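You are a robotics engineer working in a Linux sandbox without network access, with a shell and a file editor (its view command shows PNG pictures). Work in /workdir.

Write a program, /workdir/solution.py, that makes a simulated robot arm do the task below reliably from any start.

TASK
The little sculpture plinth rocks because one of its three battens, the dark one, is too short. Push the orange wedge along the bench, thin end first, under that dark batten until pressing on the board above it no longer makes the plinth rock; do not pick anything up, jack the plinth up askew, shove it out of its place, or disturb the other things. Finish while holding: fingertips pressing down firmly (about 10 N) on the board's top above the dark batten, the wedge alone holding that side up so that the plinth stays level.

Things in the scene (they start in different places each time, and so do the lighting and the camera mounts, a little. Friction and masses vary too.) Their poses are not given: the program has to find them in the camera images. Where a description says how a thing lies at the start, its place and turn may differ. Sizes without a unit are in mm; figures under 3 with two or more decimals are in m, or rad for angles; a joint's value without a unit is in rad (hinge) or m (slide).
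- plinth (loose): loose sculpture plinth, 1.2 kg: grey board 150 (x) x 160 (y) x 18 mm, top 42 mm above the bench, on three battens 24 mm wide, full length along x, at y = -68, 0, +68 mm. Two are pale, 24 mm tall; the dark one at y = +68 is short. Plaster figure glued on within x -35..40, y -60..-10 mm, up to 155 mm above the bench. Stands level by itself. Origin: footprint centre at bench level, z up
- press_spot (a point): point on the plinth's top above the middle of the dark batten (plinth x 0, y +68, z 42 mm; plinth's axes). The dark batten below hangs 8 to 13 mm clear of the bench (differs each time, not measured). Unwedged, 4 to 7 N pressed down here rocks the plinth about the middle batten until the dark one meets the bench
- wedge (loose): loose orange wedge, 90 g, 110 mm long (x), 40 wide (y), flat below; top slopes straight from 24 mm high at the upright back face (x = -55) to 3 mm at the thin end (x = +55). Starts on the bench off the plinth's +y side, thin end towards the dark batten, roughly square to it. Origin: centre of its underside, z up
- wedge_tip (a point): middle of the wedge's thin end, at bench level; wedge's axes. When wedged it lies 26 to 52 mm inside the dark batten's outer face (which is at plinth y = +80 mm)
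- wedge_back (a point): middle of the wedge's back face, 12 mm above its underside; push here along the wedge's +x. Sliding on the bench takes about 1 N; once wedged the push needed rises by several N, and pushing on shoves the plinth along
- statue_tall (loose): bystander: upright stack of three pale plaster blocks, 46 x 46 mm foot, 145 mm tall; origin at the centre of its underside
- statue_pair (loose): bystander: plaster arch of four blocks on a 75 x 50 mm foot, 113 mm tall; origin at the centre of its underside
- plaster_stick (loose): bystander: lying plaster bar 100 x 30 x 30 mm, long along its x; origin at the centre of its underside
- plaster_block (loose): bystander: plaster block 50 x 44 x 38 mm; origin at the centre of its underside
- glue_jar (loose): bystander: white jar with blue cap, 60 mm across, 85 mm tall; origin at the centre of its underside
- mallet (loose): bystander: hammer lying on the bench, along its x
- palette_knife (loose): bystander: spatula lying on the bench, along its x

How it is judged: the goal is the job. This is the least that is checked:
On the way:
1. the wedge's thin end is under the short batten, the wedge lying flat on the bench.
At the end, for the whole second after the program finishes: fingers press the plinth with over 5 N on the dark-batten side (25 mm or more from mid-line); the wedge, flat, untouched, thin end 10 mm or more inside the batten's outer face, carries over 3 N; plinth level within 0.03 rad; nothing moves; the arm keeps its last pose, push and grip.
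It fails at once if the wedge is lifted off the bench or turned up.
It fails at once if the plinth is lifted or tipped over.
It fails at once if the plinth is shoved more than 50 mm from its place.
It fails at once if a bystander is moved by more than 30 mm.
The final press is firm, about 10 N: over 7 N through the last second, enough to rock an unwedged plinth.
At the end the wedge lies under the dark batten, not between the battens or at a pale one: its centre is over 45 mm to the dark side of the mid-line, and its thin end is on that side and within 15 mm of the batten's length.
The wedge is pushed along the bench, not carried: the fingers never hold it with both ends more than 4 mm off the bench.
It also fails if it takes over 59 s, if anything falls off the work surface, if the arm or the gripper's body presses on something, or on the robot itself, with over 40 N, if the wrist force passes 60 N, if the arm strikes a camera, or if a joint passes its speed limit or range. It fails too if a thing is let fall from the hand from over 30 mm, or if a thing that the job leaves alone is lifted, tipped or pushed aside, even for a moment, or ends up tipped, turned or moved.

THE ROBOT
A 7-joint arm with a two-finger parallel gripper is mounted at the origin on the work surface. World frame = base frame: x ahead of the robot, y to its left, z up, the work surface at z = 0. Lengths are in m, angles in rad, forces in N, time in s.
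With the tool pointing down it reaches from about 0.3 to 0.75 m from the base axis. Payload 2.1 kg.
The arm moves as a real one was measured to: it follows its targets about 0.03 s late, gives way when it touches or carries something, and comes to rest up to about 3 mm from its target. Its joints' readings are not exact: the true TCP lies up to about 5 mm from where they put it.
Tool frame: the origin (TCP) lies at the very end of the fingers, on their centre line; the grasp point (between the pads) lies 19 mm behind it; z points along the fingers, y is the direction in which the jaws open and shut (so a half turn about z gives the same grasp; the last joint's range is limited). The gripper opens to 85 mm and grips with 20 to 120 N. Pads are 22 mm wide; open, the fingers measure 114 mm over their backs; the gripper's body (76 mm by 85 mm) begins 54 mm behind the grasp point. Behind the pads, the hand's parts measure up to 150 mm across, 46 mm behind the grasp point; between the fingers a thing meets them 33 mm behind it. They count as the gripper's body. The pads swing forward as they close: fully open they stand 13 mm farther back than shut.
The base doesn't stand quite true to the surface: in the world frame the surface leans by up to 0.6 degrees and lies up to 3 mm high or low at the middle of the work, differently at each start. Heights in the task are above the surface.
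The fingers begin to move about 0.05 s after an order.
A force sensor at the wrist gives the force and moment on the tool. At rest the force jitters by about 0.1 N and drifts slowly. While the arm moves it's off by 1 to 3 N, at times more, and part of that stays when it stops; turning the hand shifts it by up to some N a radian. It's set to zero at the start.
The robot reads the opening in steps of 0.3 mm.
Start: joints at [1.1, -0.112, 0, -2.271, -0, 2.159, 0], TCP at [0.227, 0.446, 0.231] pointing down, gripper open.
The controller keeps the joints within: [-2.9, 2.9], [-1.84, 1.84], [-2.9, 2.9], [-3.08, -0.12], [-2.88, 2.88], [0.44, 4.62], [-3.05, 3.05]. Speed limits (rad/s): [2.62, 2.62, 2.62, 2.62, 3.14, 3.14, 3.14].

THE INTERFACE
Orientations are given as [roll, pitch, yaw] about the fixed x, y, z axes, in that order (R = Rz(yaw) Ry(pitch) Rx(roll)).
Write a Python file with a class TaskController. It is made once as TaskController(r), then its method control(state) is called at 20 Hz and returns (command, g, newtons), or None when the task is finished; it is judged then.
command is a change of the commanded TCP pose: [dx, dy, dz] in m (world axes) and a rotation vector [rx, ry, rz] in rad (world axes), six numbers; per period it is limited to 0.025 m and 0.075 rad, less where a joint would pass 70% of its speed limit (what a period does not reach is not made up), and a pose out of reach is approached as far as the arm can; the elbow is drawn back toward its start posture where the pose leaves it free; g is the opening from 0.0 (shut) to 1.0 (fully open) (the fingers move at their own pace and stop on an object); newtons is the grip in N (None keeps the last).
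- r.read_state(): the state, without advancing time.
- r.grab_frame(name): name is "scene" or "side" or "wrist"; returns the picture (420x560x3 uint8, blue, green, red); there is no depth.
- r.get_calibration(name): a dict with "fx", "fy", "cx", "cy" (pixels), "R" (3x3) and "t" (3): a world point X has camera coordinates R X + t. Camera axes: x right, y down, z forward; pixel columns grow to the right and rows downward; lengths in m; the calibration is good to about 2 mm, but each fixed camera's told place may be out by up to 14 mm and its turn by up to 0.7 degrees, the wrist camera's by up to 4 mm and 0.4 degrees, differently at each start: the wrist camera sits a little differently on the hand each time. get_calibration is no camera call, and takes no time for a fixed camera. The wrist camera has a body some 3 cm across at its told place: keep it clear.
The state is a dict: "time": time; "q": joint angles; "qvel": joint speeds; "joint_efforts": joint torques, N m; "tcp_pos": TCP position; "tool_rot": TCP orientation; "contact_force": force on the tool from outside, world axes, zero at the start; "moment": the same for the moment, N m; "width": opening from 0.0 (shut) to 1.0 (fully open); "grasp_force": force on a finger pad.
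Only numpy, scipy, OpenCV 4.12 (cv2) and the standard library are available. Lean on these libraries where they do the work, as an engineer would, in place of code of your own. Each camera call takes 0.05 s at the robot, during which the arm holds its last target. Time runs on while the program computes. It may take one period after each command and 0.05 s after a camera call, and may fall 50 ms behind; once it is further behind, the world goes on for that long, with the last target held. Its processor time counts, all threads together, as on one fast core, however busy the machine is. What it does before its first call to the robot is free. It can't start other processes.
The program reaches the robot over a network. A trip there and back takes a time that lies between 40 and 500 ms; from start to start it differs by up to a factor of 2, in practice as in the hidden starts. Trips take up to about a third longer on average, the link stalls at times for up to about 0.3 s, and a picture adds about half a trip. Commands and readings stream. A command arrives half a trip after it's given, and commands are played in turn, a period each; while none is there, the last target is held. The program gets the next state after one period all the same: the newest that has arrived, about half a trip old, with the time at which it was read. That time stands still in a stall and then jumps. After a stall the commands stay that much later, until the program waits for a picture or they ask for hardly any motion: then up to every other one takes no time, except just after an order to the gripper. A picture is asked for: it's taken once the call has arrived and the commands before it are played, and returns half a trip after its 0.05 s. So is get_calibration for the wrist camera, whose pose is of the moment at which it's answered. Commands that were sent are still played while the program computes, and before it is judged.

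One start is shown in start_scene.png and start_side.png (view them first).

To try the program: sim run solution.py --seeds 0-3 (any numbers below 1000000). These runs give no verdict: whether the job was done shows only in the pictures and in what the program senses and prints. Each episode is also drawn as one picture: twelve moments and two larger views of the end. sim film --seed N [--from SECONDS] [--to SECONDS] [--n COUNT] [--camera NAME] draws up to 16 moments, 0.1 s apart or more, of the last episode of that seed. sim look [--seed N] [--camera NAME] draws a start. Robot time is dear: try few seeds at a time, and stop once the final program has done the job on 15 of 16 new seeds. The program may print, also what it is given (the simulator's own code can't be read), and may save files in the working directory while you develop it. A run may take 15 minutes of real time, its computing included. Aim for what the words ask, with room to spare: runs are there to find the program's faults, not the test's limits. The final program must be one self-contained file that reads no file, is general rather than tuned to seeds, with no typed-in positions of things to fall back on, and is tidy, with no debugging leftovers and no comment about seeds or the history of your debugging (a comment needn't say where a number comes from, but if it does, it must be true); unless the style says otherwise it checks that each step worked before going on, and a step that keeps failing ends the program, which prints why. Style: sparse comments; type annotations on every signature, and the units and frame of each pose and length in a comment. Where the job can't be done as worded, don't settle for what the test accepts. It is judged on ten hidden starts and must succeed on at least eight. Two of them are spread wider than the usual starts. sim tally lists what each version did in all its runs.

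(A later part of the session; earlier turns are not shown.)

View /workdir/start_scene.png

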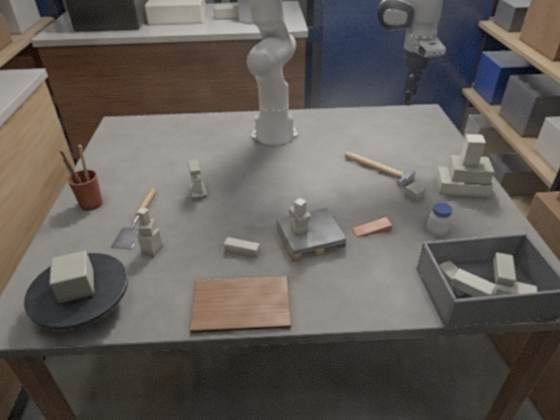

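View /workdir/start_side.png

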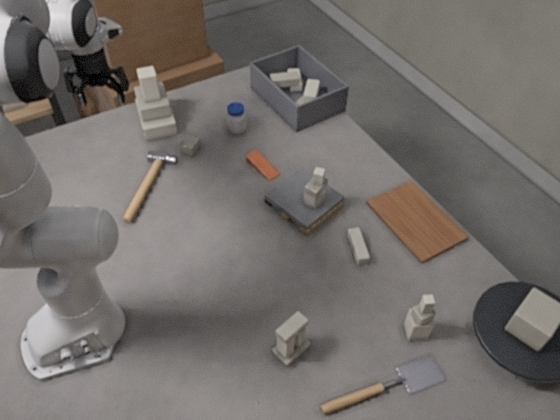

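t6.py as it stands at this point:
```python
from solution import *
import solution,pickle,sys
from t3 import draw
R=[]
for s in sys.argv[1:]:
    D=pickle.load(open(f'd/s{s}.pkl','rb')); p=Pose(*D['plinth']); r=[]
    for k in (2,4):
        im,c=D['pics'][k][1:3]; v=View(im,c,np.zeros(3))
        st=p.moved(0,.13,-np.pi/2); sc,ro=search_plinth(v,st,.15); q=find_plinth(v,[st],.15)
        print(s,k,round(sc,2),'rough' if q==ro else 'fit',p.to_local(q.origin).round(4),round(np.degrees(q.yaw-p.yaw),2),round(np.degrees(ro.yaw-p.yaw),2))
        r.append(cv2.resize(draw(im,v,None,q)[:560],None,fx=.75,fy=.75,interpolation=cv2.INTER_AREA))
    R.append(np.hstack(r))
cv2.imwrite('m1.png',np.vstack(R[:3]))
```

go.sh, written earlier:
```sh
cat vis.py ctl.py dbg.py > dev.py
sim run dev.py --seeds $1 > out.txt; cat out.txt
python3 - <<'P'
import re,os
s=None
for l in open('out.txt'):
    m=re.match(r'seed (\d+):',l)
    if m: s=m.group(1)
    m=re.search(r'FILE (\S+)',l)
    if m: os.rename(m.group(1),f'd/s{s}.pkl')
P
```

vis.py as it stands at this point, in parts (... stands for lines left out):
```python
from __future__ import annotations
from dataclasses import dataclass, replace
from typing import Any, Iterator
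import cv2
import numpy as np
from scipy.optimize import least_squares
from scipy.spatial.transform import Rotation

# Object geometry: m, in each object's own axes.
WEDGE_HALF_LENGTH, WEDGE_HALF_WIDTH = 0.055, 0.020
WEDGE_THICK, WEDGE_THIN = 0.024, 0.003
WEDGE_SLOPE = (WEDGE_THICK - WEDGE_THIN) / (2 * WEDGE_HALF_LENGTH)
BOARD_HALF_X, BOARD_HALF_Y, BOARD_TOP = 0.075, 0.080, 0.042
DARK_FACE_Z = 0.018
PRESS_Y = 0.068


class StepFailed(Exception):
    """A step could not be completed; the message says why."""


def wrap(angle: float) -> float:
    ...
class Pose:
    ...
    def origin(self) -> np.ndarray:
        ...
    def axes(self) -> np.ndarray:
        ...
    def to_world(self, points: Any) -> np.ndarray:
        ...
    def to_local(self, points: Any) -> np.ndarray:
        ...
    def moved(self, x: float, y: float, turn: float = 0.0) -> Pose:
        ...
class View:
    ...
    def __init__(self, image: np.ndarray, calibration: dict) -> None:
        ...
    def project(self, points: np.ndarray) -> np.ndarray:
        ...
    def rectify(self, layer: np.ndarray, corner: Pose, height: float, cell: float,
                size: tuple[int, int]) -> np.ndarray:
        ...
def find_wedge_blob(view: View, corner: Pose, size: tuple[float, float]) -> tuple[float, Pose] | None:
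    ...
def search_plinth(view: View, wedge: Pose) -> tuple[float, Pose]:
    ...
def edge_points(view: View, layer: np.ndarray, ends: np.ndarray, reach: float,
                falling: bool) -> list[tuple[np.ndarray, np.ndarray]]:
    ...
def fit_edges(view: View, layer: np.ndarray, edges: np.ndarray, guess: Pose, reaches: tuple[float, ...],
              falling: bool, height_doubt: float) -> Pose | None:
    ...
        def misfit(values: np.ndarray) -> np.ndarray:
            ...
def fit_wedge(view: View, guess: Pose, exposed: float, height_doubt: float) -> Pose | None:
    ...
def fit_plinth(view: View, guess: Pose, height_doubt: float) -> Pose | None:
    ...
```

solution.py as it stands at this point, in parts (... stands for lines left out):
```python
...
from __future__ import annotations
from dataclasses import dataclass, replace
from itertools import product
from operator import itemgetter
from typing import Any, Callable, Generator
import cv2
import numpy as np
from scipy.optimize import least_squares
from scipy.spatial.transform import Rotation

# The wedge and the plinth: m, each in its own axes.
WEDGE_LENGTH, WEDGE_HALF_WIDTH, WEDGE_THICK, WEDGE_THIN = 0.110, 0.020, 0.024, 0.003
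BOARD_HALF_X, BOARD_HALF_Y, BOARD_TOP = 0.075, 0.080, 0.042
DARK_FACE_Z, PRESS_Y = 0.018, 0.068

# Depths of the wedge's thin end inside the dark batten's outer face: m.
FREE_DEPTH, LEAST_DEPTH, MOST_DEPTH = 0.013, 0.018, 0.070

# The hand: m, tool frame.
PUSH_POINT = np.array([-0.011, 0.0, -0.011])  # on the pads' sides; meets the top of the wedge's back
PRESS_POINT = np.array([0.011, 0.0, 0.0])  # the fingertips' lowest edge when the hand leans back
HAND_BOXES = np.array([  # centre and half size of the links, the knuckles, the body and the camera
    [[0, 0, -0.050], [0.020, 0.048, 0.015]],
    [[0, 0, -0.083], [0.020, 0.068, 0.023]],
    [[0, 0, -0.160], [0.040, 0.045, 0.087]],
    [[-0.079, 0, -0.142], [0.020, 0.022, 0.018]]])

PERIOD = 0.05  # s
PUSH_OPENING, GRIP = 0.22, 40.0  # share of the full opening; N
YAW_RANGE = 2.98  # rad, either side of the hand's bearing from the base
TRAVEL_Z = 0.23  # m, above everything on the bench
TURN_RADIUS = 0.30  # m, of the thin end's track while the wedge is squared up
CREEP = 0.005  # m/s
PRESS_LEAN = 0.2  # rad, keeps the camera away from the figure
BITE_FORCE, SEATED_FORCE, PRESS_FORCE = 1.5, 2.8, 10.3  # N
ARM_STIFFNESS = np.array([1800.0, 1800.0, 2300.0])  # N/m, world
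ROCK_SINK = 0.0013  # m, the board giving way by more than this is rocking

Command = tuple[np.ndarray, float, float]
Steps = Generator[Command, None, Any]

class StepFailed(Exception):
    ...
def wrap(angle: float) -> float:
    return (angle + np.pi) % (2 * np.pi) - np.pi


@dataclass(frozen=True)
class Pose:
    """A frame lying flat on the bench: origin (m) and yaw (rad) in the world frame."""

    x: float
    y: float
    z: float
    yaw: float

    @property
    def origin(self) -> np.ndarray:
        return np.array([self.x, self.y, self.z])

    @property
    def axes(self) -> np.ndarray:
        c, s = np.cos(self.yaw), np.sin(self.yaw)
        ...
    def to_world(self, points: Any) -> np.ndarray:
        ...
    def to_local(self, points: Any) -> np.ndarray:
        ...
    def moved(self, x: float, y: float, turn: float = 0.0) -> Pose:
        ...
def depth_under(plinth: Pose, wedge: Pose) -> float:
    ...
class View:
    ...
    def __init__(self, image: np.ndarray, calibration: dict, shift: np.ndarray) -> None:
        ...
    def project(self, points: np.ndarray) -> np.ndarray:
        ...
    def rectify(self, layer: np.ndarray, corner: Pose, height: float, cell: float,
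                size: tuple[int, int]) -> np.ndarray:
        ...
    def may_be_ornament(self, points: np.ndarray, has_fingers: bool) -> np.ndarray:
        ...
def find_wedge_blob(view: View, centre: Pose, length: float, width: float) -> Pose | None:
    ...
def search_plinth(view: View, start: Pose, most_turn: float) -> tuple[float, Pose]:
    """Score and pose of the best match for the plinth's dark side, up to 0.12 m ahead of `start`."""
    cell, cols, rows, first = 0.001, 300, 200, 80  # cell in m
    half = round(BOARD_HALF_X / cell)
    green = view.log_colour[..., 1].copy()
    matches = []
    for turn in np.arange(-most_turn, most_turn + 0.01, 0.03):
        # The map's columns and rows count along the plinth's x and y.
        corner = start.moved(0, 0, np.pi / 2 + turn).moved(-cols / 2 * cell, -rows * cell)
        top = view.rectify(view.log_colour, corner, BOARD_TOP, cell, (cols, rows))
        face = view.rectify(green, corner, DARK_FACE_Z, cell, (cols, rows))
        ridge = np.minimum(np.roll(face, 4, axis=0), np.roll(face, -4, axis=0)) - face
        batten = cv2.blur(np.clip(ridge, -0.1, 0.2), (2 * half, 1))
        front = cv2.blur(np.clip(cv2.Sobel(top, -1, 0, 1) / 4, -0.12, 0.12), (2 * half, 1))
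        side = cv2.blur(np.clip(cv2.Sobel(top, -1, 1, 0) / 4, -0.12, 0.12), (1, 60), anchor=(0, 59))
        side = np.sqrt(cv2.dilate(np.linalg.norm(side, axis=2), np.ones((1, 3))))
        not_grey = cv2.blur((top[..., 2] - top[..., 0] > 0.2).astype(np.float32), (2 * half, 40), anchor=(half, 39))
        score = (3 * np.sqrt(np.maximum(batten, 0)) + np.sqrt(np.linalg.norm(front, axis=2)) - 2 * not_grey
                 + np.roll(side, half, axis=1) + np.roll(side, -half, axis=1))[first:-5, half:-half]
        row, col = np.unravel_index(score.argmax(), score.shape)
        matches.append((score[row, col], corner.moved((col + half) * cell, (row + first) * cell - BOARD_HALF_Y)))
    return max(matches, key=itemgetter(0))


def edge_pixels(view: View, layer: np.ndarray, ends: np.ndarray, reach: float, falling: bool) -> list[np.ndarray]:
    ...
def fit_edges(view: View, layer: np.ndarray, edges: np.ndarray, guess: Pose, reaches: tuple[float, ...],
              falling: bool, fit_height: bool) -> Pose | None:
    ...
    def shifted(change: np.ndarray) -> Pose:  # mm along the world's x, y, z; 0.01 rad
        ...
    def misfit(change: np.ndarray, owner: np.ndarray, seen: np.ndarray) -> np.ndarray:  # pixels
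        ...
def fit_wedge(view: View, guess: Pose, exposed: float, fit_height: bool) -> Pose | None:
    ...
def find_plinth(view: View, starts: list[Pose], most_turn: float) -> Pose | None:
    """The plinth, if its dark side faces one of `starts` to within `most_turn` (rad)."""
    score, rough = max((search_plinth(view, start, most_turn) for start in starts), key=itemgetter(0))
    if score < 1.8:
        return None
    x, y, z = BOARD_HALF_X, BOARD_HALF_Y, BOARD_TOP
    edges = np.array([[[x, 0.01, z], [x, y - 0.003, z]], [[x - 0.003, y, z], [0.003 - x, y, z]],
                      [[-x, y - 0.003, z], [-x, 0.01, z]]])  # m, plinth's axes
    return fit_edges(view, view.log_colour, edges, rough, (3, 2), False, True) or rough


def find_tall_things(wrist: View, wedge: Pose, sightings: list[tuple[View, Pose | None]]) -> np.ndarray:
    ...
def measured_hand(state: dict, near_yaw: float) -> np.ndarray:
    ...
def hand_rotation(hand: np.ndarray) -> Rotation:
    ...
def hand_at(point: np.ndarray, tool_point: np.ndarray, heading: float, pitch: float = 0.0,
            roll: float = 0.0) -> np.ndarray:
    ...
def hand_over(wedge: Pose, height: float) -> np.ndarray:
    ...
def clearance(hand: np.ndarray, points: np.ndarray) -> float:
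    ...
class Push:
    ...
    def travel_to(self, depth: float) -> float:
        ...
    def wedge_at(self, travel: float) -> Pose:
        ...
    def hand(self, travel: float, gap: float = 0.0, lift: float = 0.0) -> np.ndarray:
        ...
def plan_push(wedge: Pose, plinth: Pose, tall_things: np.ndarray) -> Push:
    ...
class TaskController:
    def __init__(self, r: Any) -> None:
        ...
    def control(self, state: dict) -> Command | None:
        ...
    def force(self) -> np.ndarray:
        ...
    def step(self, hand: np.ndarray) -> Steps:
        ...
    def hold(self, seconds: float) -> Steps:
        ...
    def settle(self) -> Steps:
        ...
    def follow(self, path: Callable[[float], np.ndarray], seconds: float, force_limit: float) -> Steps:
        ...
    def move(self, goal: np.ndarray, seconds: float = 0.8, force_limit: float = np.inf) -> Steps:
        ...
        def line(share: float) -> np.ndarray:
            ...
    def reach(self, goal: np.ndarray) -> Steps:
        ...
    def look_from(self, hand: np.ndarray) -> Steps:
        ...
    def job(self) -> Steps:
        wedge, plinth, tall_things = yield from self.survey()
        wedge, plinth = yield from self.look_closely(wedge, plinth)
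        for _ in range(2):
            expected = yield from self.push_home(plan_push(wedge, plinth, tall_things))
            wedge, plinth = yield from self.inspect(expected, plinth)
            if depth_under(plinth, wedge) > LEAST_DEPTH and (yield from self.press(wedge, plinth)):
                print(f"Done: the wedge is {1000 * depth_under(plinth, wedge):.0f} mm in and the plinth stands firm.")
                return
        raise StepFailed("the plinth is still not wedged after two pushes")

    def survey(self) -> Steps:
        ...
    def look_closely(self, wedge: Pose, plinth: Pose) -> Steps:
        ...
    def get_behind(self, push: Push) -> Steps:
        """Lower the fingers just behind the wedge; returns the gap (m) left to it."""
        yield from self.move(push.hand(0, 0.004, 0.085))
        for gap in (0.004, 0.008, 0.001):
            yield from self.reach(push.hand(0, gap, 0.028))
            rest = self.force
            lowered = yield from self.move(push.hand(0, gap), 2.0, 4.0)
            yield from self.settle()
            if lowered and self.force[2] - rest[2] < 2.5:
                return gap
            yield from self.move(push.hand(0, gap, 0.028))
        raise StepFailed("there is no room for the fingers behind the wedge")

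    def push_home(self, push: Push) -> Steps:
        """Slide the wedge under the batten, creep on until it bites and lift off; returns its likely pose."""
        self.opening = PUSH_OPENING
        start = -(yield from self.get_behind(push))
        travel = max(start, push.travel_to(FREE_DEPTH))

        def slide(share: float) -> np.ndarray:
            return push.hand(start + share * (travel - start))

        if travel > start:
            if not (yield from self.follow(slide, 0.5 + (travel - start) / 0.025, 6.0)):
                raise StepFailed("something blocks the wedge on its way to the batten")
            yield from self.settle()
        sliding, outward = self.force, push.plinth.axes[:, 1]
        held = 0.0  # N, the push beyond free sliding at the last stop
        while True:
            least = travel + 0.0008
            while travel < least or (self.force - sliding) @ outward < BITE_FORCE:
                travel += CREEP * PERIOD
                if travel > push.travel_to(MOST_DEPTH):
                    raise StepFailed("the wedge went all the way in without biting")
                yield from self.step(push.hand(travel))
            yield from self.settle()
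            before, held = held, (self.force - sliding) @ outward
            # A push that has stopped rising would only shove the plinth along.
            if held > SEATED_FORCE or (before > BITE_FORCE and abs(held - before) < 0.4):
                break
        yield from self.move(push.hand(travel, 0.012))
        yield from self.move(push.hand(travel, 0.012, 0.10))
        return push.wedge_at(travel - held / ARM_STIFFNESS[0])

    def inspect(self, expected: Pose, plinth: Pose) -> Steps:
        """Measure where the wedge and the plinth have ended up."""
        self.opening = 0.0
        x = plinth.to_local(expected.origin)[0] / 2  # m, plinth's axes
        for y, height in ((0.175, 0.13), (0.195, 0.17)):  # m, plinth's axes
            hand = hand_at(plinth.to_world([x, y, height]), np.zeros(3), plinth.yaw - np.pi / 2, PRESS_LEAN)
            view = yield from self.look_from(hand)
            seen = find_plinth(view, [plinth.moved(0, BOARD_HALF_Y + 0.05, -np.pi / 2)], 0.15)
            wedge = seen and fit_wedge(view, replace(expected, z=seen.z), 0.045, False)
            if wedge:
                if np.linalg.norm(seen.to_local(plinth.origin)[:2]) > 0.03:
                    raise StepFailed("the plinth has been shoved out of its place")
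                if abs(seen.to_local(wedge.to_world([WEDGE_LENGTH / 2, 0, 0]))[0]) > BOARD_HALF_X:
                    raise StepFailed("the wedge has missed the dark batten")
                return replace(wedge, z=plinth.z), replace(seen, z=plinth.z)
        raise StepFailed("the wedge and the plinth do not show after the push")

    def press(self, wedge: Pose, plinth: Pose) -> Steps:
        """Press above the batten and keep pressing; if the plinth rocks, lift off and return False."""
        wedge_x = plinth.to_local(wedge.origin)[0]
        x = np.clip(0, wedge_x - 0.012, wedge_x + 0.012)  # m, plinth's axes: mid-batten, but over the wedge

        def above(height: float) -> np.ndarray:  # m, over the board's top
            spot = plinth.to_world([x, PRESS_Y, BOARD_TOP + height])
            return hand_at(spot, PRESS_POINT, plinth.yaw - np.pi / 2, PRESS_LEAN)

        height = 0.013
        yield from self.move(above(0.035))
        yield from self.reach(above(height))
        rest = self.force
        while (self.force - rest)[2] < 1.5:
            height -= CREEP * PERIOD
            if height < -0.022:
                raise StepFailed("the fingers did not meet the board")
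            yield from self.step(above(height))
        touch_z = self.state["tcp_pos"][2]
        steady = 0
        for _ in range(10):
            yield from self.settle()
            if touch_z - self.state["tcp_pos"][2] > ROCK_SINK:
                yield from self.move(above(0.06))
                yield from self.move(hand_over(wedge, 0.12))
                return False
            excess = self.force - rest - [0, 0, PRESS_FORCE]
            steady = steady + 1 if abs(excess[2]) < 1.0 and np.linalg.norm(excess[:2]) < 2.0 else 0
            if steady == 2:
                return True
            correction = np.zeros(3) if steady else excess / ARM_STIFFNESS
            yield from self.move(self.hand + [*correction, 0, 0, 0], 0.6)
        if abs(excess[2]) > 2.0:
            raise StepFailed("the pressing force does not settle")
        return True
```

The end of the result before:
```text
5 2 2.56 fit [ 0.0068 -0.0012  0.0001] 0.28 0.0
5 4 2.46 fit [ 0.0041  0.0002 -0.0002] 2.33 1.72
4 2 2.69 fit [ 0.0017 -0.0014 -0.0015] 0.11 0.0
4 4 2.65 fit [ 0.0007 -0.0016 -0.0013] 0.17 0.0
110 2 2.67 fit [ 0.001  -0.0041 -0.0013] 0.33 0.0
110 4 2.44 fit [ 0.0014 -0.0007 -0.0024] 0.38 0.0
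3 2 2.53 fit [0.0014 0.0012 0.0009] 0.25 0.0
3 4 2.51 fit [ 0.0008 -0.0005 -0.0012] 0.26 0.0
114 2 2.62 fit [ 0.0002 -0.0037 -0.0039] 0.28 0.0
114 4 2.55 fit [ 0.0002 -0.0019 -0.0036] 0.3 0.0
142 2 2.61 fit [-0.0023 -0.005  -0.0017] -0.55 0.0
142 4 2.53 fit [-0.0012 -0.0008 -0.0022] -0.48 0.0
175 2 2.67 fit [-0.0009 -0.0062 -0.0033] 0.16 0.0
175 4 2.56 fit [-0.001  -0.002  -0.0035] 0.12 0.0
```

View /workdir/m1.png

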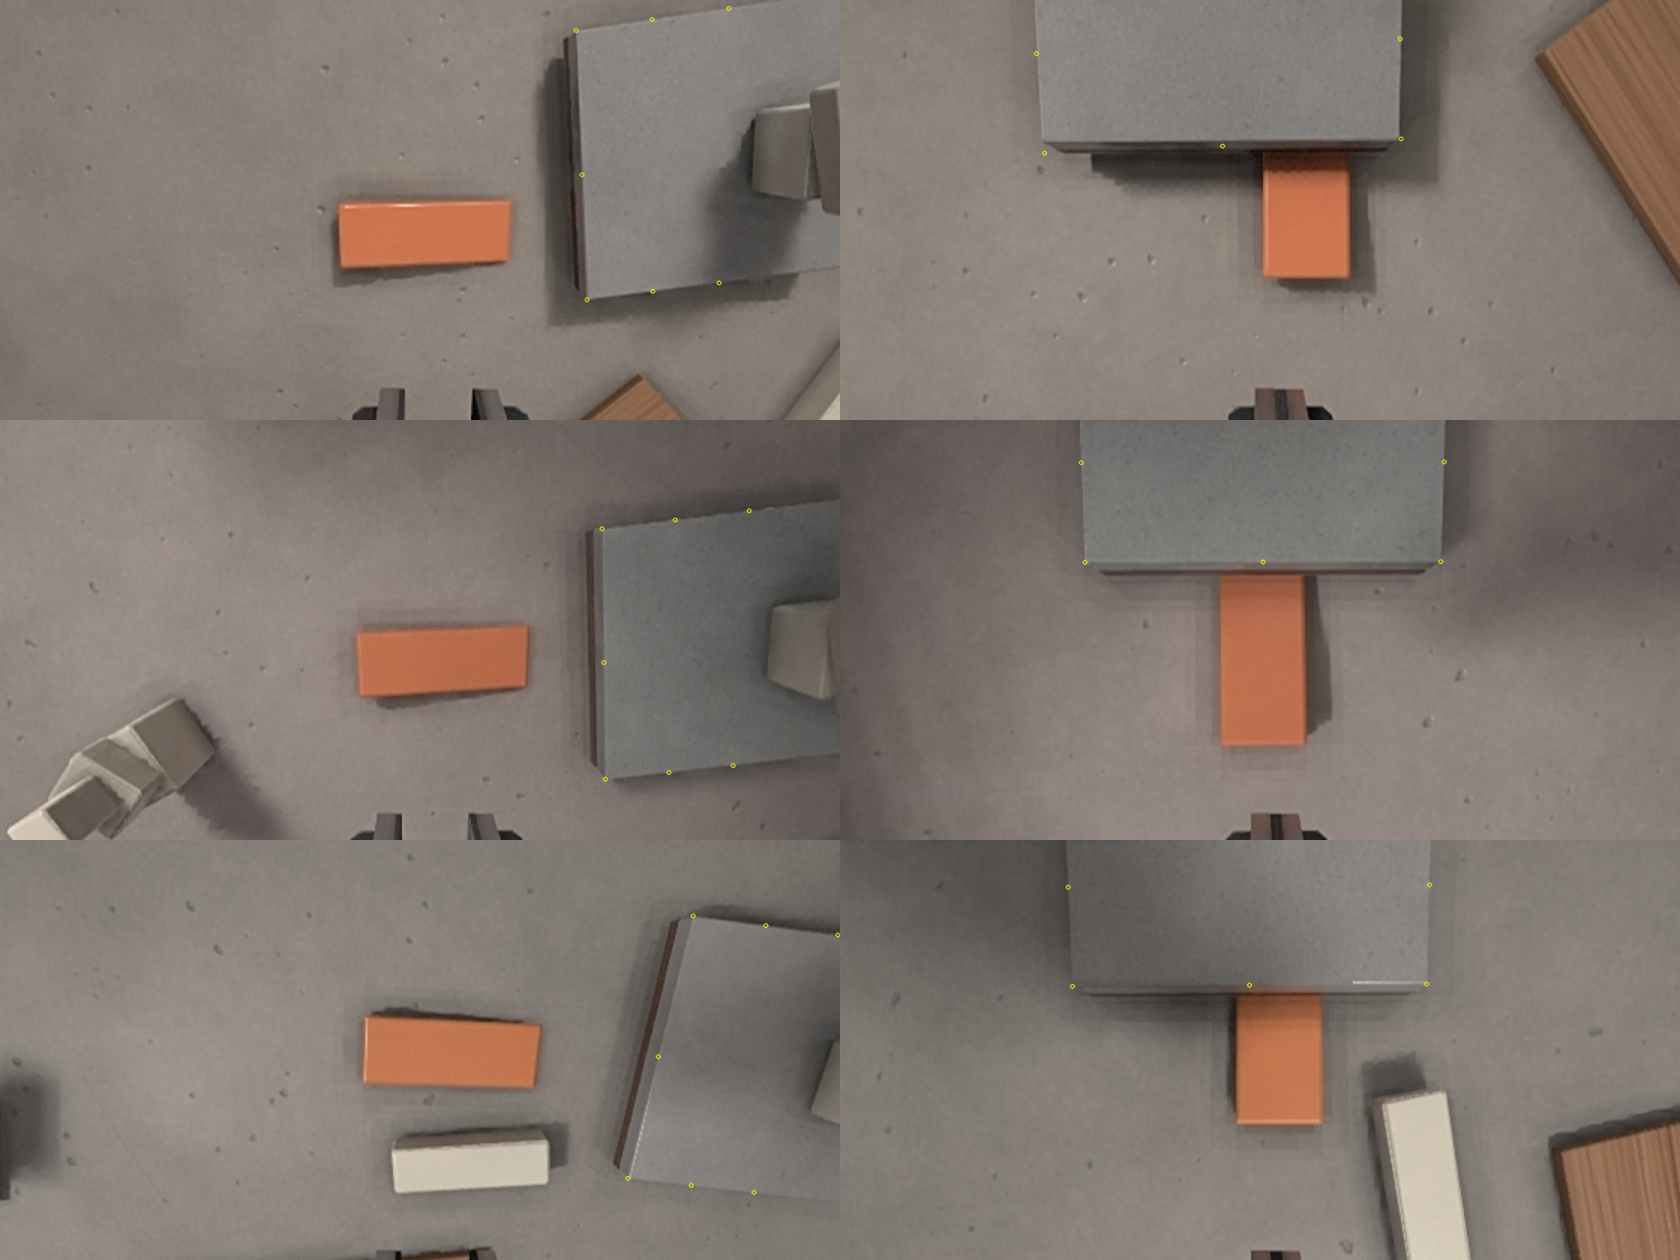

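```bash
cd /workdir; python3 - <<'E'
s=open('solution.py').read()
def rep(a,b):
    global s
    assert s.count(a)==1,a
    s=s.replace(a,b)
rep("DARK_FACE_Z, PRESS_Y = 0.018, 0.068","DARK_FACE_Z = 0.018\nPRESS_Y = 0.071  # just outside the dark batten's middle, which puts more of the load on the wedge")
rep("1.5, 2.8, 10.3","1.5, 2.8, 10.7")
rep("abs(excess[2]) < 1.0","abs(excess[2]) < 0.7")
rep("PRESS_LEAN = 0.2  # rad, keeps the camera away from the figure","PRESS_LEAN = 0.2  # rad, keeps the camera away from the figure\nINSPECT_LEAN = 0.3  # rad, lets the camera see the batten's face")
rep("((0.175, 0.13), (0.195, 0.17))","((0.20, 0.13), (0.19, 0.16))")
rep("plinth.yaw - np.pi / 2, PRESS_LEAN)\n            view","plinth.yaw - np.pi / 2, INSPECT_LEAN)\n            view")
rep("-np.pi / 2)], 0.15)","-np.pi / 2)], 0.06)")
open('solution.py','w').write(s)
E
cat > inj.py <<'E'

_B2 = TaskController
class TaskController(_B2):
    first = True
    def push_home(s, push):
        if not s.first: return (yield from super().push_home(push))
        s.first = False
        yield from s.get_behind(push); tr = push.travel_to(0.038)
        yield from s.follow(lambda u: push.hand(-0.004 + u * (tr + 0.004)), 4, 99)
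        yield from s.move(push.hand(tr, 0.012)); yield from s.move(push.hand(tr, 0.012, 0.1))
        return push.wedge_at(tr)
E
bash go.sh 5 inj.py; python3 pl.py 5
```

View /workdir/m0.png

```text
seed 5: ran (52.97 s, 0.34 s of it while the program computed)
  peaks : {'wrist_N': 12.03, 'joint_speed': 0.39}
    start tip [-33.6, 37.4] skew -7.4 V2-V1 [4.5, -3.3, -0.8] z2 -1.7 t 7.8833
    lean 0.0 0.0 gap 0.004 t 12.5333
    end tip [-39.2, -38.8] skew -3.3 plinth moved [5.2, 1.2] turn 3.5 scores [0.64, 2.57, 2.21] t 19.8917
    press False F [-0.4 -0.2 -0.1] bench err vs V2 75.7 V1 74.9 sink 0.00 q7max 2.19
    lean 0.0 0.0 gap 0.004 t 33.225
    end tip [-40.5, -52.1] skew -0.7 plinth moved [-0.0, -0.1] turn -0.3 scores [0.64, 2.57, 2.21, 2.25] t 40.8
    press True F [-0.4 -0.1 10.2] bench err vs V2 2.2 V1 1.4 sink 0.74 q7max 2.19
    Done: the wedge is 52 mm in and the plinth stands firm.
seed 5 drawn, picture: /workdir/pics/film_30_5.png
1 run
```

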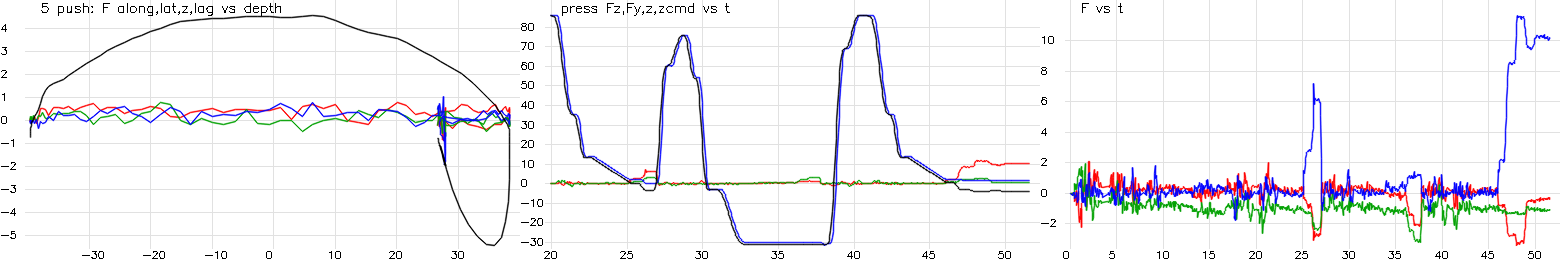

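```bash
cd /workdir; python3 t6.py 5;  python3 -c "
import pickle,cv2,numpy as np
P=pickle.load(open('d/s5.pkl','rb'))['pics']
m=cv2.imread('m1.png'); z=cv2.resize(P[4][1][:140,70:490],None,fx=4,fy=4,interpolation=cv2.INTER_CUBIC)
cv2.imwrite('m1.png',np.vstack([m,z]))"
```

View /workdir/m1.png

```text
5 2 2.56 fit [ 0.0068 -0.0012  0.0001] 0.28 0.0
5 4 2.21 fit [ 0.0052  0.0003 -0.0004] 3.47 3.44
```

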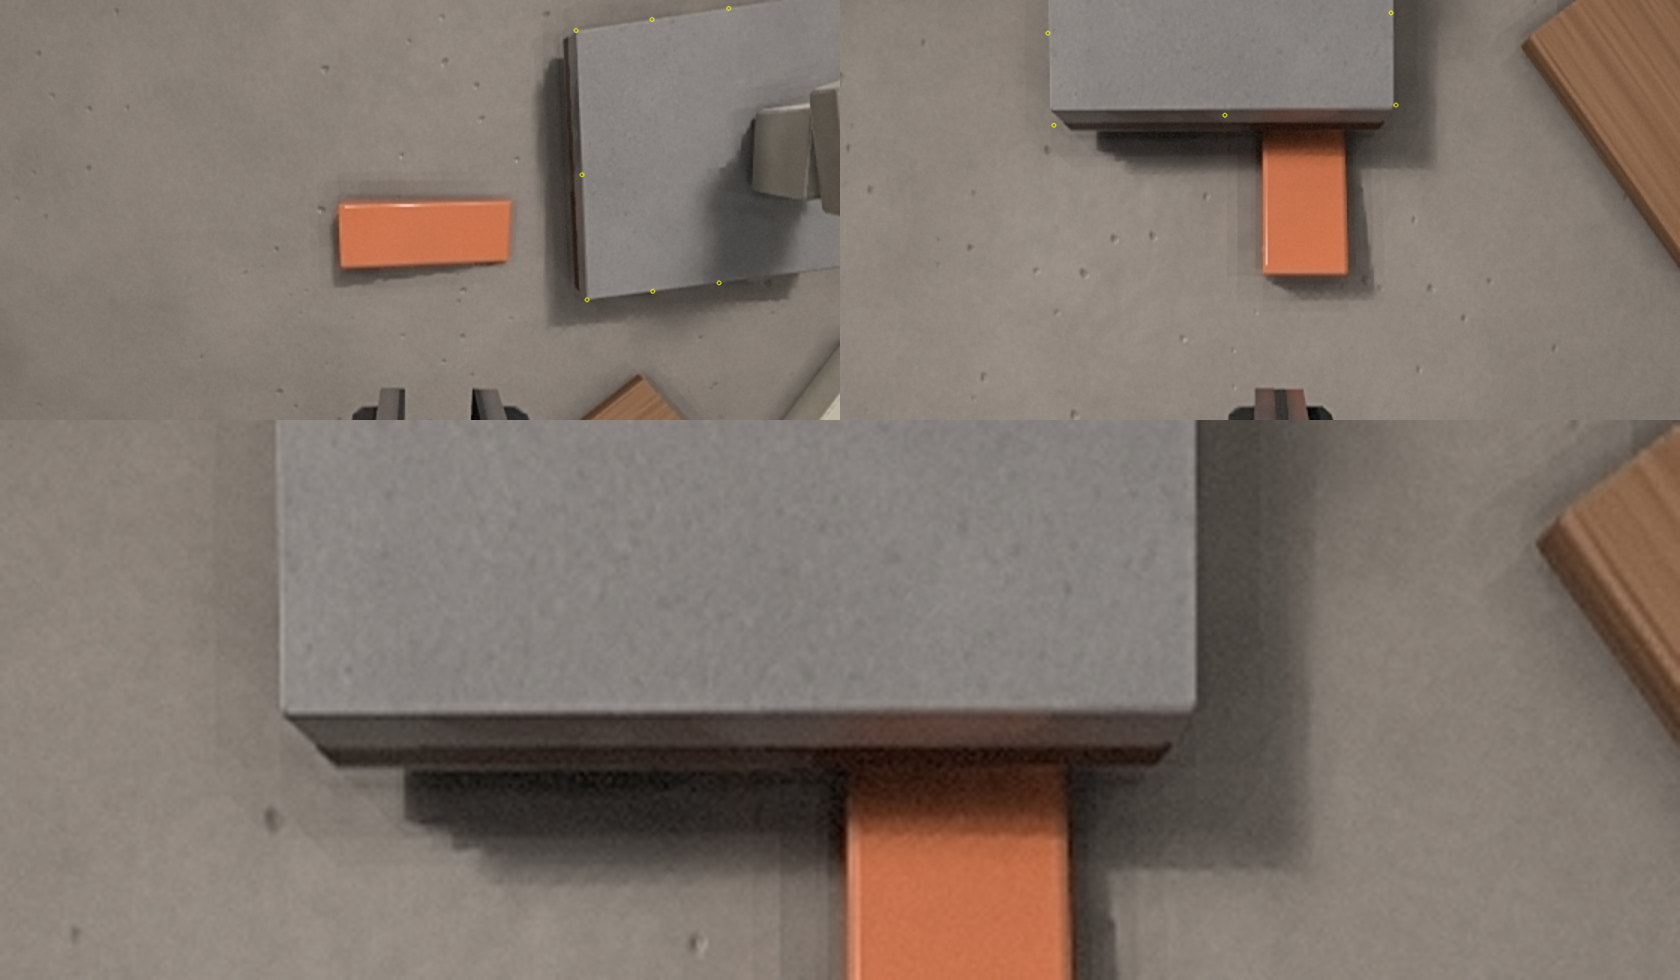

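```bash
cd /workdir; python3 - <<'E'
s=open('solution.py').read()
def rep(a,b):
    global s
    assert s.count(a)==1,a
    s=s.replace(a,b)
rep("    green = view.log_colour[..., 1].copy()\n","    tone = 2 * view.log_colour[..., 0] - view.log_colour[..., 2]  # lower on dark brown than in grey shadow\n")
rep("view.rectify(green, corner","view.rectify(tone, corner")
rep("np.clip(ridge, -0.1, 0.2)","np.clip(ridge, -0.1, 0.3)")
rep("3 * np.sqrt(np.maximum(batten, 0)) + np.sqrt(np.linalg.norm(front, axis=2)) - 2 * not_grey","2 * np.sqrt(np.maximum(batten, 0)) + 2 * np.sqrt(np.linalg.norm(front, axis=2)) - 2 * not_grey")
open('solution.py','w').write(s)
E
cat > t7.py <<'E'
from solution import *
import pickle,glob
for f in sorted(glob.glob('d0/*'))+sorted(glob.glob('d/s*')):
    D=pickle.load(open(f,'rb'))
    pics=D['pics'] if 'pics' in D else [(n,*D[n]) for n in ('side','scene','v1')]
    V=[View(p[1],p[2],np.zeros(3)) for p in pics]
    g=find_wedge_blob(V[0],Pose(.5,0,0,0),.66,1.0); v=V[2]; b=find_wedge_blob(v,g,.26,.2)
    E=[b.moved(.055,0),b.moved(-.055,0,np.pi)]; sc=sorted([search_plinth(v,e,.45) for e in E],key=lambda a:-a[0]); p=find_plinth(v,E,.45)
    o='%s %.2f %.2f %s d %s %.1f'%(f[-9:],sc[0][0],sc[1][0],'ROUGH' if p==sc[0][1] else 'fit',(p.to_local(sc[0][1].origin)*1e3).round(),np.degrees(p.yaw-sc[0][1].yaw))
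    for v in V[4:]:
        st=p.moved(0,.13,-np.pi/2); s,r=search_plinth(v,st,.06); q=find_plinth(v,[st],.06)
        o+=' | %.2f %s %s %.1f'%(s,'ROUGH' if q==r else 'fit',(p.to_local(q.origin)*1e3).round(),np.degrees(q.yaw-p.yaw))
    print(o)
E
python3 t7.py
```

```text
24585.pkl 2.66 0.88 fit d [-1.  1.  4.] 0.7
03501.pkl 2.63 0.91 fit d [ 0. -0.  0.] 0.6
67755.pkl 2.92 0.96 fit d [ 1. -2. -4.] -0.1
09562.pkl 2.54 0.73 fit d [0. 0. 3.] 0.4
03896.pkl 2.80 0.93 fit d [-0. -2. -4.] -1.0
54529.pkl 2.88 0.80 fit d [ 0. -0.  2.] -0.1
27157.pkl 2.91 1.10 fit d [ 0. -2. -4.] 0.1
58059.pkl 2.86 1.35 fit d [2. 1. 1.] -0.7
q_110.pkl 2.80 0.84 fit d [ 1. -2. -4.] -1.0
q_114.pkl 2.84 1.67 fit d [2. 1. 4.] -0.9
q_124.pkl 2.57 1.28 fit d [1. 1. 3.] 0.0
q_141.pkl 2.40 1.44 fit d [-1. -0. -2.] 0.8
q_142.pkl 2.84 0.83 fit d [-0.  0.  1.] 0.2
q_173.pkl 2.83 0.91 fit d [-1. -1. -4.] 0.4
q_175.pkl 2.85 1.80 fit d [0. 1. 1.] 0.5
q_177.pkl 2.73 0.83 fit d [ 1.  0. -1.] -0.8
d/s0.pkl 2.92 1.00 fit d [ 1. -2. -4.] -0.5 | 2.72 fit [ -6. -17.   2.] -0.7
d/s1.pkl 2.53 0.72 fit d [1. 2. 4.] -0.8 | 2.53 fit [  6. -21.   0.] 0.3
/s110.pkl 2.88 0.84 fit d [-1. -2. -4.] 0.1 | 2.38 fit [ 0.  3. -1.] 0.0
/s114.pkl 2.86 1.49 fit d [2. 2. 5.] -0.5 | 2.69 fit [-0.  2.  0.] -0.0
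/s142.pkl 2.82 0.84 fit d [-0.  1.  3.] 0.8 | 2.68 fit [ 1.  4. -0.] 0.1
/s175.pkl 2.85 1.82 fit d [1. 0. 1.] -0.5 | 2.56 fit [-0.  4. -0.] -0.0
d/s2.pkl 2.70 0.71 fit d [-0.  2.  3.] 0.3 | 2.48 fit [-1. -8.  4.] 0.3
d/s3.pkl 2.68 0.71 fit d [ 0. -0. -0.] 0.5 | 2.55 fit [-1. -2. -2.] 0.0
d/s4.pkl 2.89 1.31 fit d [1. 0. 1.] -0.2 | 2.73 fit [-1. -0.  0.] 0.2
d/s5.pkl 2.86 0.79 fit d [-1.  0.  1.] 0.8 | 2.42 fit [-5. -1.  0.] 0.0 | 2.58 fit [-4. -1.  0.] 0.3
```

```bash
cd /workdir; python3 - <<'E'
s=open('solution.py').read()
def rep(a,b):
    global s
    assert s.count(a)==1,a
    s=s.replace(a,b)
rep("score < 1.8","score < 2.0")
rep('''                print(f"Done: the wedge is {1000 * depth_under(plinth, wedge):.0f} mm in and the plinth stands firm.")
''','')
rep('''            if steady == 2:
                return True
''','''            if steady == 2:
                break
''')
rep('''            if touch_z - self.state["tcp_pos"][2] > ROCK_SINK:
''','''            sink = touch_z - self.state["tcp_pos"][2]  # m
            if sink > ROCK_SINK:
''')
rep('''does not settle")
''','''does not settle")
        print(f"Done: wedge {1000 * depth_under(plinth, wedge):.0f} mm in and {1000 * wedge_x:.0f} mm off mid-batten; "
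              f"the board gives {1000 * sink:.1f} mm under {PRESS_FORCE + excess[2]:.1f} N.")
''')
rep("        for gap in (0.004, 0.008, 0.001):\n","        for gap in (0.004, 0.008, 0.001):  # m, along the wedge\n")
rep("        travel = max(start, push.travel_to(FREE_DEPTH))\n","        travel = max(start, push.travel_to(FREE_DEPTH))  # m, along the wedge's track\n")
rep("        height = 0.013\n","        height = 0.013  # m, over the board's top\n")
rep('''-> np.ndarray:
    roll, pitch, yaw = state''','''-> np.ndarray:
    """The hand as the robot reads it, with its yaw (rad) unwrapped to lie near `near_yaw`."""
    roll, pitch, yaw = state''')
open('solution.py','w').write(s)
E
sed -n '1,55p;325,520p' solution.py; awk 'length>120' solution.py
```

```bash
cd /workdir; sim run solution.py --seeds 1000-1007 | sed "s,(forces.*limit),," | grep -v printed:
```

```text
"""Push the orange wedge under the plinth's short batten, then press on the board above it.

Lengths are in m, angles in rad, forces in N and times in s; frames are the world's unless named.
A `hand` is [x, y, z, yaw, pitch, roll]: the TCP's place and its turn from pointing straight down.
The wrist camera is on the tool's -x side, and a positive pitch leans the hand towards its +x.
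"""
from __future__ import annotations

from dataclasses import dataclass, replace
from itertools import product
from operator import itemgetter
from typing import Any, Callable, Generator

import cv2
import numpy as np
from scipy.optimize import least_squares
from scipy.spatial.transform import Rotation

# The wedge and the plinth: m, each in its own axes.
WEDGE_LENGTH, WEDGE_HALF_WIDTH, WEDGE_THICK, WEDGE_THIN = 0.110, 0.020, 0.024, 0.003
BOARD_HALF_X, BOARD_HALF_Y, BOARD_TOP = 0.075, 0.080, 0.042
DARK_FACE_Z = 0.018
PRESS_Y = 0.071  # just outside the dark batten's middle, which puts more of the load on the wedge

# Depths of the wedge's thin end inside the dark batten's outer face: m.
FREE_DEPTH, LEAST_DEPTH, MOST_DEPTH = 0.013, 0.018, 0.070

# The hand: m, tool frame.
PUSH_POINT = np.array([-0.011, 0.0, -0.011])  # on the pads' sides; meets the top of the wedge's back
PRESS_POINT = np.array([0.011, 0.0, 0.0])  # the fingertips' lowest edge when the hand leans back
HAND_BOXES = np.array([  # centre and half size of the links, the knuckles, the body and the camera
    [[0, 0, -0.050], [0.020, 0.048, 0.015]],
    [[0, 0, -0.083], [0.020, 0.068, 0.023]],
    [[0, 0, -0.160], [0.040, 0.045, 0.087]],
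    [[-0.079, 0, -0.142], [0.020, 0.022, 0.018]]])

PERIOD = 0.05  # s
PUSH_OPENING, GRIP = 0.22, 40.0  # share of the full opening; N
YAW_RANGE = 2.98  # rad, either side of the hand's bearing from the base
TRAVEL_Z = 0.23  # m, above everything on the bench
TURN_RADIUS = 0.30  # m, of the thin end's track while the wedge is squared up
CREEP = 0.005  # m/s
PRESS_LEAN = 0.2  # rad, keeps the camera away from the figure
INSPECT_LEAN = 0.3  # rad, lets the camera see the batten's face
BITE_FORCE, SEATED_FORCE, PRESS_FORCE = 1.5, 2.8, 10.7  # N
ARM_STIFFNESS = np.array([1800.0, 1800.0, 2300.0])  # N/m, world
ROCK_SINK = 0.0013  # m, the board giving way by more than this is rocking

Command = tuple[np.ndarray, float, float]
Steps = Generator[Command, None, Any]


class StepFailed(Exception):
    """A step could not be completed; the message says why."""

    enough = 0.012  # m
    options = []
    for pitch, roll in product((0.0, -0.2, -0.4), (0.0, 0.15, -0.15, 0.3, -0.3)):
        push = Push(wedge, plinth, pitch, roll)
        room = min(clearance(push.hand(travel), tall_things)
                   for travel in np.linspace(-0.006, push.travel_to(0.055), 8))
        options.append((min(room, enough) - 0.002 * np.hypot(pitch, 2 * roll), push))
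    return max(options, key=itemgetter(0))[1]


class TaskController:
    def __init__(self, r: Any) -> None:
        self.robot = r
        self.state = r.read_state()
        self.hand = measured_hand(self.state, 0.0)  # as commanded
        self.opening = PUSH_OPENING
        self.forces = [np.array(self.state["contact_force"])]
        self.steps = self.job()

    def control(self, state: dict) -> Command | None:
        self.state = state
        self.forces.append(np.array(state["contact_force"]))
        try:
            return next(self.steps, None)
        except StepFailed as failure:
            print(f"Stopped: {failure}")
            return None

    @property
    def force(self) -> np.ndarray:
        """Force on the tool (N, world), smoothed over three readings."""
        return np.mean(self.forces[-3:], axis=0)

    def step(self, hand: np.ndarray) -> Steps:
        turn = (hand_rotation(hand) * hand_rotation(self.hand).inv()).as_rotvec()
        command = np.concatenate([hand[:3] - self.hand[:3], turn])
        self.hand = hand
        yield command, self.opening, GRIP

    def hold(self, seconds: float) -> Steps:
        for _ in range(round(seconds / PERIOD)):
            yield from self.step(self.hand)

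    def settle(self) -> Steps:
        """Wait until every command is played and the readings are of the resting arm."""
        yield from self.hold(0.15)
        self.robot.get_calibration("wrist")  # answered only after the commands before it
        yield from self.hold(0.2)

    def follow(self, path: Callable[[float], np.ndarray], seconds: float, force_limit: float) -> Steps:
        """Run through path(0..1) with least jerk; False if the force changed by over `force_limit` first."""
        rest = self.force
        for t in np.linspace(0, 1, round(seconds / PERIOD) + 1)[1:]:
            if np.linalg.norm(self.force - rest) > force_limit:
                return False
            yield from self.step(path(t**3 * (10 - 15 * t + 6 * t**2)))
        return True

    def move(self, goal: np.ndarray, seconds: float = 0.8, force_limit: float = np.inf) -> Steps:
        """Go straight to a hand pose, in `seconds` or as much longer as keeps the arm from ringing."""
        start, change = self.hand, goal - self.hand

        def line(share: float) -> np.ndarray:
            return start + share * change

        distance, angle = np.linalg.norm(change[:3]), np.linalg.norm(change[3:])
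        needed = max(3.6 * np.sqrt(distance), 1.8 * np.sqrt(angle), 1.5 * angle)
        # The arm is singular with joint 2 at zero and joint 6 at pi.
        if np.hypot(self.state["q"][1], self.state["q"][5] - np.pi) < 0.4:
            needed *= 2
        return (yield from self.follow(line, max(seconds, needed), force_limit))

    def reach(self, goal: np.ndarray) -> Steps:
        """Move to a hand pose in free space and rest there, making up any motion the arm dropped."""
        for _ in range(3):
            yield from self.move(goal)
            yield from self.settle()
            actual = measured_hand(self.state, goal[3])
            if np.linalg.norm((actual - goal)[:3]) < 0.0045 and np.linalg.norm((actual - goal)[3:]) < 0.03:
                return
            self.hand = actual
        raise StepFailed(f"the arm does not get to {goal[:3].round(3)} m")

    def look_from(self, hand: np.ndarray) -> Steps:
        """A wrist view, shifted by the arm's resting error so that what it shows can be commanded as it is."""
        yield from self.reach(hand)
        image, calibration = self.robot.grab_frame("wrist"), self.robot.get_calibration("wrist")
        return View(image, calibration, self.hand[:3] - self.robot.read_state()["tcp_pos"])

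    def job(self) -> Steps:
        wedge, plinth, tall_things = yield from self.survey()
        wedge, plinth = yield from self.look_closely(wedge, plinth)
        for _ in range(2):
            expected = yield from self.push_home(plan_push(wedge, plinth, tall_things))
            wedge, plinth = yield from self.inspect(expected, plinth)
            if depth_under(plinth, wedge) > LEAST_DEPTH and (yield from self.press(wedge, plinth)):
                return
        raise StepFailed("the plinth is still not wedged after two pushes")

    def survey(self) -> Steps:
        """Find the wedge with the fixed cameras, then wedge, plinth and tall things from above it."""
        sightings = []
        for camera in ("side", "scene"):
            view = View(self.robot.grab_frame(camera), self.robot.get_calibration(camera), np.zeros(3))
            sightings.append((view, find_wedge_blob(view, Pose(0.5, 0, 0, 0), 0.66, 1.0)))  # the bench in reach
        guesses = [seen for _, seen in sightings if seen]
        for offset, guess in product((0.02, -0.01), guesses):  # m, along the tool's x
            # The picture's long side lies along the wedge, so the plinth shows at whichever end it is.
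            bearing = np.arctan2(guess.y, guess.x)
            spot = replace(guess, yaw=bearing + wrap(2 * (guess.yaw - bearing) + np.pi) / 2).moved(offset, 0)
            view = yield from self.look_from(np.array([spot.x, spot.y, TRAVEL_Z, spot.yaw, 0, 0]))
            blob = find_wedge_blob(view, guess, 0.26, 0.20)
            if blob is None:
                continue
            ends = [blob.moved(WEDGE_LENGTH / 2, 0), blob.moved(-WEDGE_LENGTH / 2, 0, np.pi)]
            plinth = find_plinth(view, ends, 0.45)
            if plinth is None:
                continue
            if blob.to_local(plinth.origin)[0] < 0:
                blob = blob.moved(0, 0, np.pi)
            wedge = fit_wedge(view, replace(blob, z=plinth.z), WEDGE_LENGTH, False)
            if wedge:
                return wedge, plinth, find_tall_things(view, wedge, sightings)
        raise StepFailed("the cameras do not show the wedge next to the plinth's dark batten")

    def look_closely(self, wedge: Pose, plinth: Pose) -> Steps:
        """Measure the wedge with the hand turned as for the push, and correct both poses alike."""
        yield from self.move(hand_over(wedge, 0.21))
        for height in (0.12, 0.15):  # m, above the bench
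            view = yield from self.look_from(hand_over(wedge, height))
            seen = fit_wedge(view, wedge, WEDGE_LENGTH, True)
            if seen and np.linalg.norm(seen.origin - wedge.origin) < 0.025:
                return seen, Pose(*seen.to_world(wedge.to_local(plinth.origin)), plinth.yaw + seen.yaw - wedge.yaw)
        raise StepFailed("the wedge does not show clearly from close by")

    def get_behind(self, push: Push) -> Steps:
        """Lower the fingers just behind the wedge; returns the gap (m) left to it."""
        yield from self.move(push.hand(0, 0.004, 0.085))
        for gap in (0.004, 0.008, 0.001):  # m, along the wedge
            yield from self.reach(push.hand(0, gap, 0.028))
            rest = self.force
            lowered = yield from self.move(push.hand(0, gap), 2.0, 4.0)
            yield from self.settle()
            if lowered and self.force[2] - rest[2] < 2.5:
                return gap
            yield from self.move(push.hand(0, gap, 0.028))
        raise StepFailed("there is no room for the fingers behind the wedge")

    def push_home(self, push: Push) -> Steps:
        """Slide the wedge under the batten, creep on until it bites and lift off; returns its likely pose."""
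        self.opening = PUSH_OPENING
        start = -(yield from self.get_behind(push))
        travel = max(start, push.travel_to(FREE_DEPTH))  # m, along the wedge's track

        def slide(share: float) -> np.ndarray:
            return push.hand(start + share * (travel - start))

        if travel > start:
            if not (yield from self.follow(slide, 0.5 + (travel - start) / 0.025, 6.0)):
                raise StepFailed("something blocks the wedge on its way to the batten")
            yield from self.settle()
        sliding, outward = self.force, push.plinth.axes[:, 1]
        held = 0.0  # N, the push beyond free sliding at the last stop
        while True:
            least = travel + 0.0008
            while travel < least or (self.force - sliding) @ outward < BITE_FORCE:
                travel += CREEP * PERIOD
                if travel > push.travel_to(MOST_DEPTH):
                    raise StepFailed("the wedge went all the way in without biting")
                yield from self.step(push.hand(travel))
            yield from self.settle()
            before, held = held, (self.force - sliding) @ outward
            # A push that has stopped rising would only shove the plinth along.
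            if held > SEATED_FORCE or (before > BITE_FORCE and abs(held - before) < 0.4):
                break
        yield from self.move(push.hand(travel, 0.012))
        yield from self.move(push.hand(travel, 0.012, 0.10))
        return push.wedge_at(travel - held / ARM_STIFFNESS[0])

    def inspect(self, expected: Pose, plinth: Pose) -> Steps:
        """Measure where the wedge and the plinth have ended up."""
        self.opening = 0.0
        x = plinth.to_local(expected.origin)[0] / 2  # m, plinth's axes
        for y, height in ((0.20, 0.13), (0.19, 0.16)):  # m, plinth's axes
            hand = hand_at(plinth.to_world([x, y, height]), np.zeros(3), plinth.yaw - np.pi / 2, INSPECT_LEAN)
            view = yield from self.look_from(hand)
            seen = find_plinth(view, [plinth.moved(0, BOARD_HALF_Y + 0.05, -np.pi / 2)], 0.06)
            wedge = seen and fit_wedge(view, replace(expected, z=seen.z), 0.045, False)
            if wedge:
                if np.linalg.norm(seen.to_local(plinth.origin)[:2]) > 0.03:
                    raise StepFailed("the plinth has been shoved out of its place")
                if abs(seen.to_local(wedge.to_world([WEDGE_LENGTH / 2, 0, 0]))[0]) > BOARD_HALF_X:
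                    raise StepFailed("the wedge has missed the dark batten")
                return replace(wedge, z=plinth.z), replace(seen, z=plinth.z)
        raise StepFailed("the wedge and the plinth do not show after the push")
```

```text
seed 1000: ran (37.69 s, 0.42 s of it while the program computed)
  peaks : {'wrist_N': 12.1, 'joint_speed': 0.36}
    Done: wedge 38 mm in and 8 mm off mid-batten; the board gives 0.5 mm under 10.6 N.
seed 1001: ran (40.88 s, 0.36 s of it while the program computed)
  peaks : {'wrist_N': 12.57, 'joint_speed': 0.37}
    Done: wedge 47 mm in and -33 mm off mid-batten; the board gives 0.5 mm under 10.6 N.
seed 1002: ran (37.78 s, 0.4 s of it while the program computed)
  peaks : {'wrist_N': 13.26, 'joint_speed': 0.37}
    Done: wedge 31 mm in and -18 mm off mid-batten; the board gives 0.4 mm under 10.6 N.
seed 1003: ran (37.75 s, 0.35 s of it while the program computed)
  peaks : {'wrist_N': 12.16, 'joint_speed': 0.37}
    Done: wedge 26 mm in and 17 mm off mid-batten; the board gives 0.5 mm under 10.4 N.
seed 1004: ran (41.24 s, 0.35 s of it while the program computed)
  peaks : {'wrist_N': 12.49, 'joint_speed': 0.38}
    Done: wedge 45 mm in and 8 mm off mid-batten; the board gives 0.5 mm under 10.7 N.
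seed 1005: ran (38.43 s, 0.52 s of it while the program computed)
  peaks : {'wrist_N': 13.44, 'joint_speed': 0.35}
    Done: wedge 33 mm in and 19 mm off mid-batten; the board gives 0.5 mm under 10.4 N.
seed 1006: ran (35.64 s, 0.28 s of it while the program computed)
  peaks : {'wrist_N': 12.67, 'joint_speed': 0.36}
    Done: wedge 36 mm in and 17 mm off mid-batten; the board gives 0.5 mm under 10.2 N.
seed 1007: ran (39.4 s, 0.33 s of it while the program computed)
  peaks : {'wrist_N': 12.97, 'joint_speed': 0.37}
    Done: wedge 42 mm in and -2 mm off mid-batten; the board gives 0.5 mm under 10.6 N.
seed 1000 drawn, picture: /workdir/pics/film_38_1000.png
seed 1001 drawn, picture: /workdir/pics/film_38_1001.png
seed 1002 drawn, picture: /workdir/pics/film_38_1002.png
seed 1003 drawn, picture: /workdir/pics/film_38_1003.png
seed 1004 drawn, picture: /workdir/pics/film_38_1004.png
seed 1005 drawn, picture: /workdir/pics/film_38_1005.png
seed 1006 drawn, picture: /workdir/pics/film_38_1006.png
seed 1007 drawn, picture: /workdir/pics/film_38_1007.png
8 run
```

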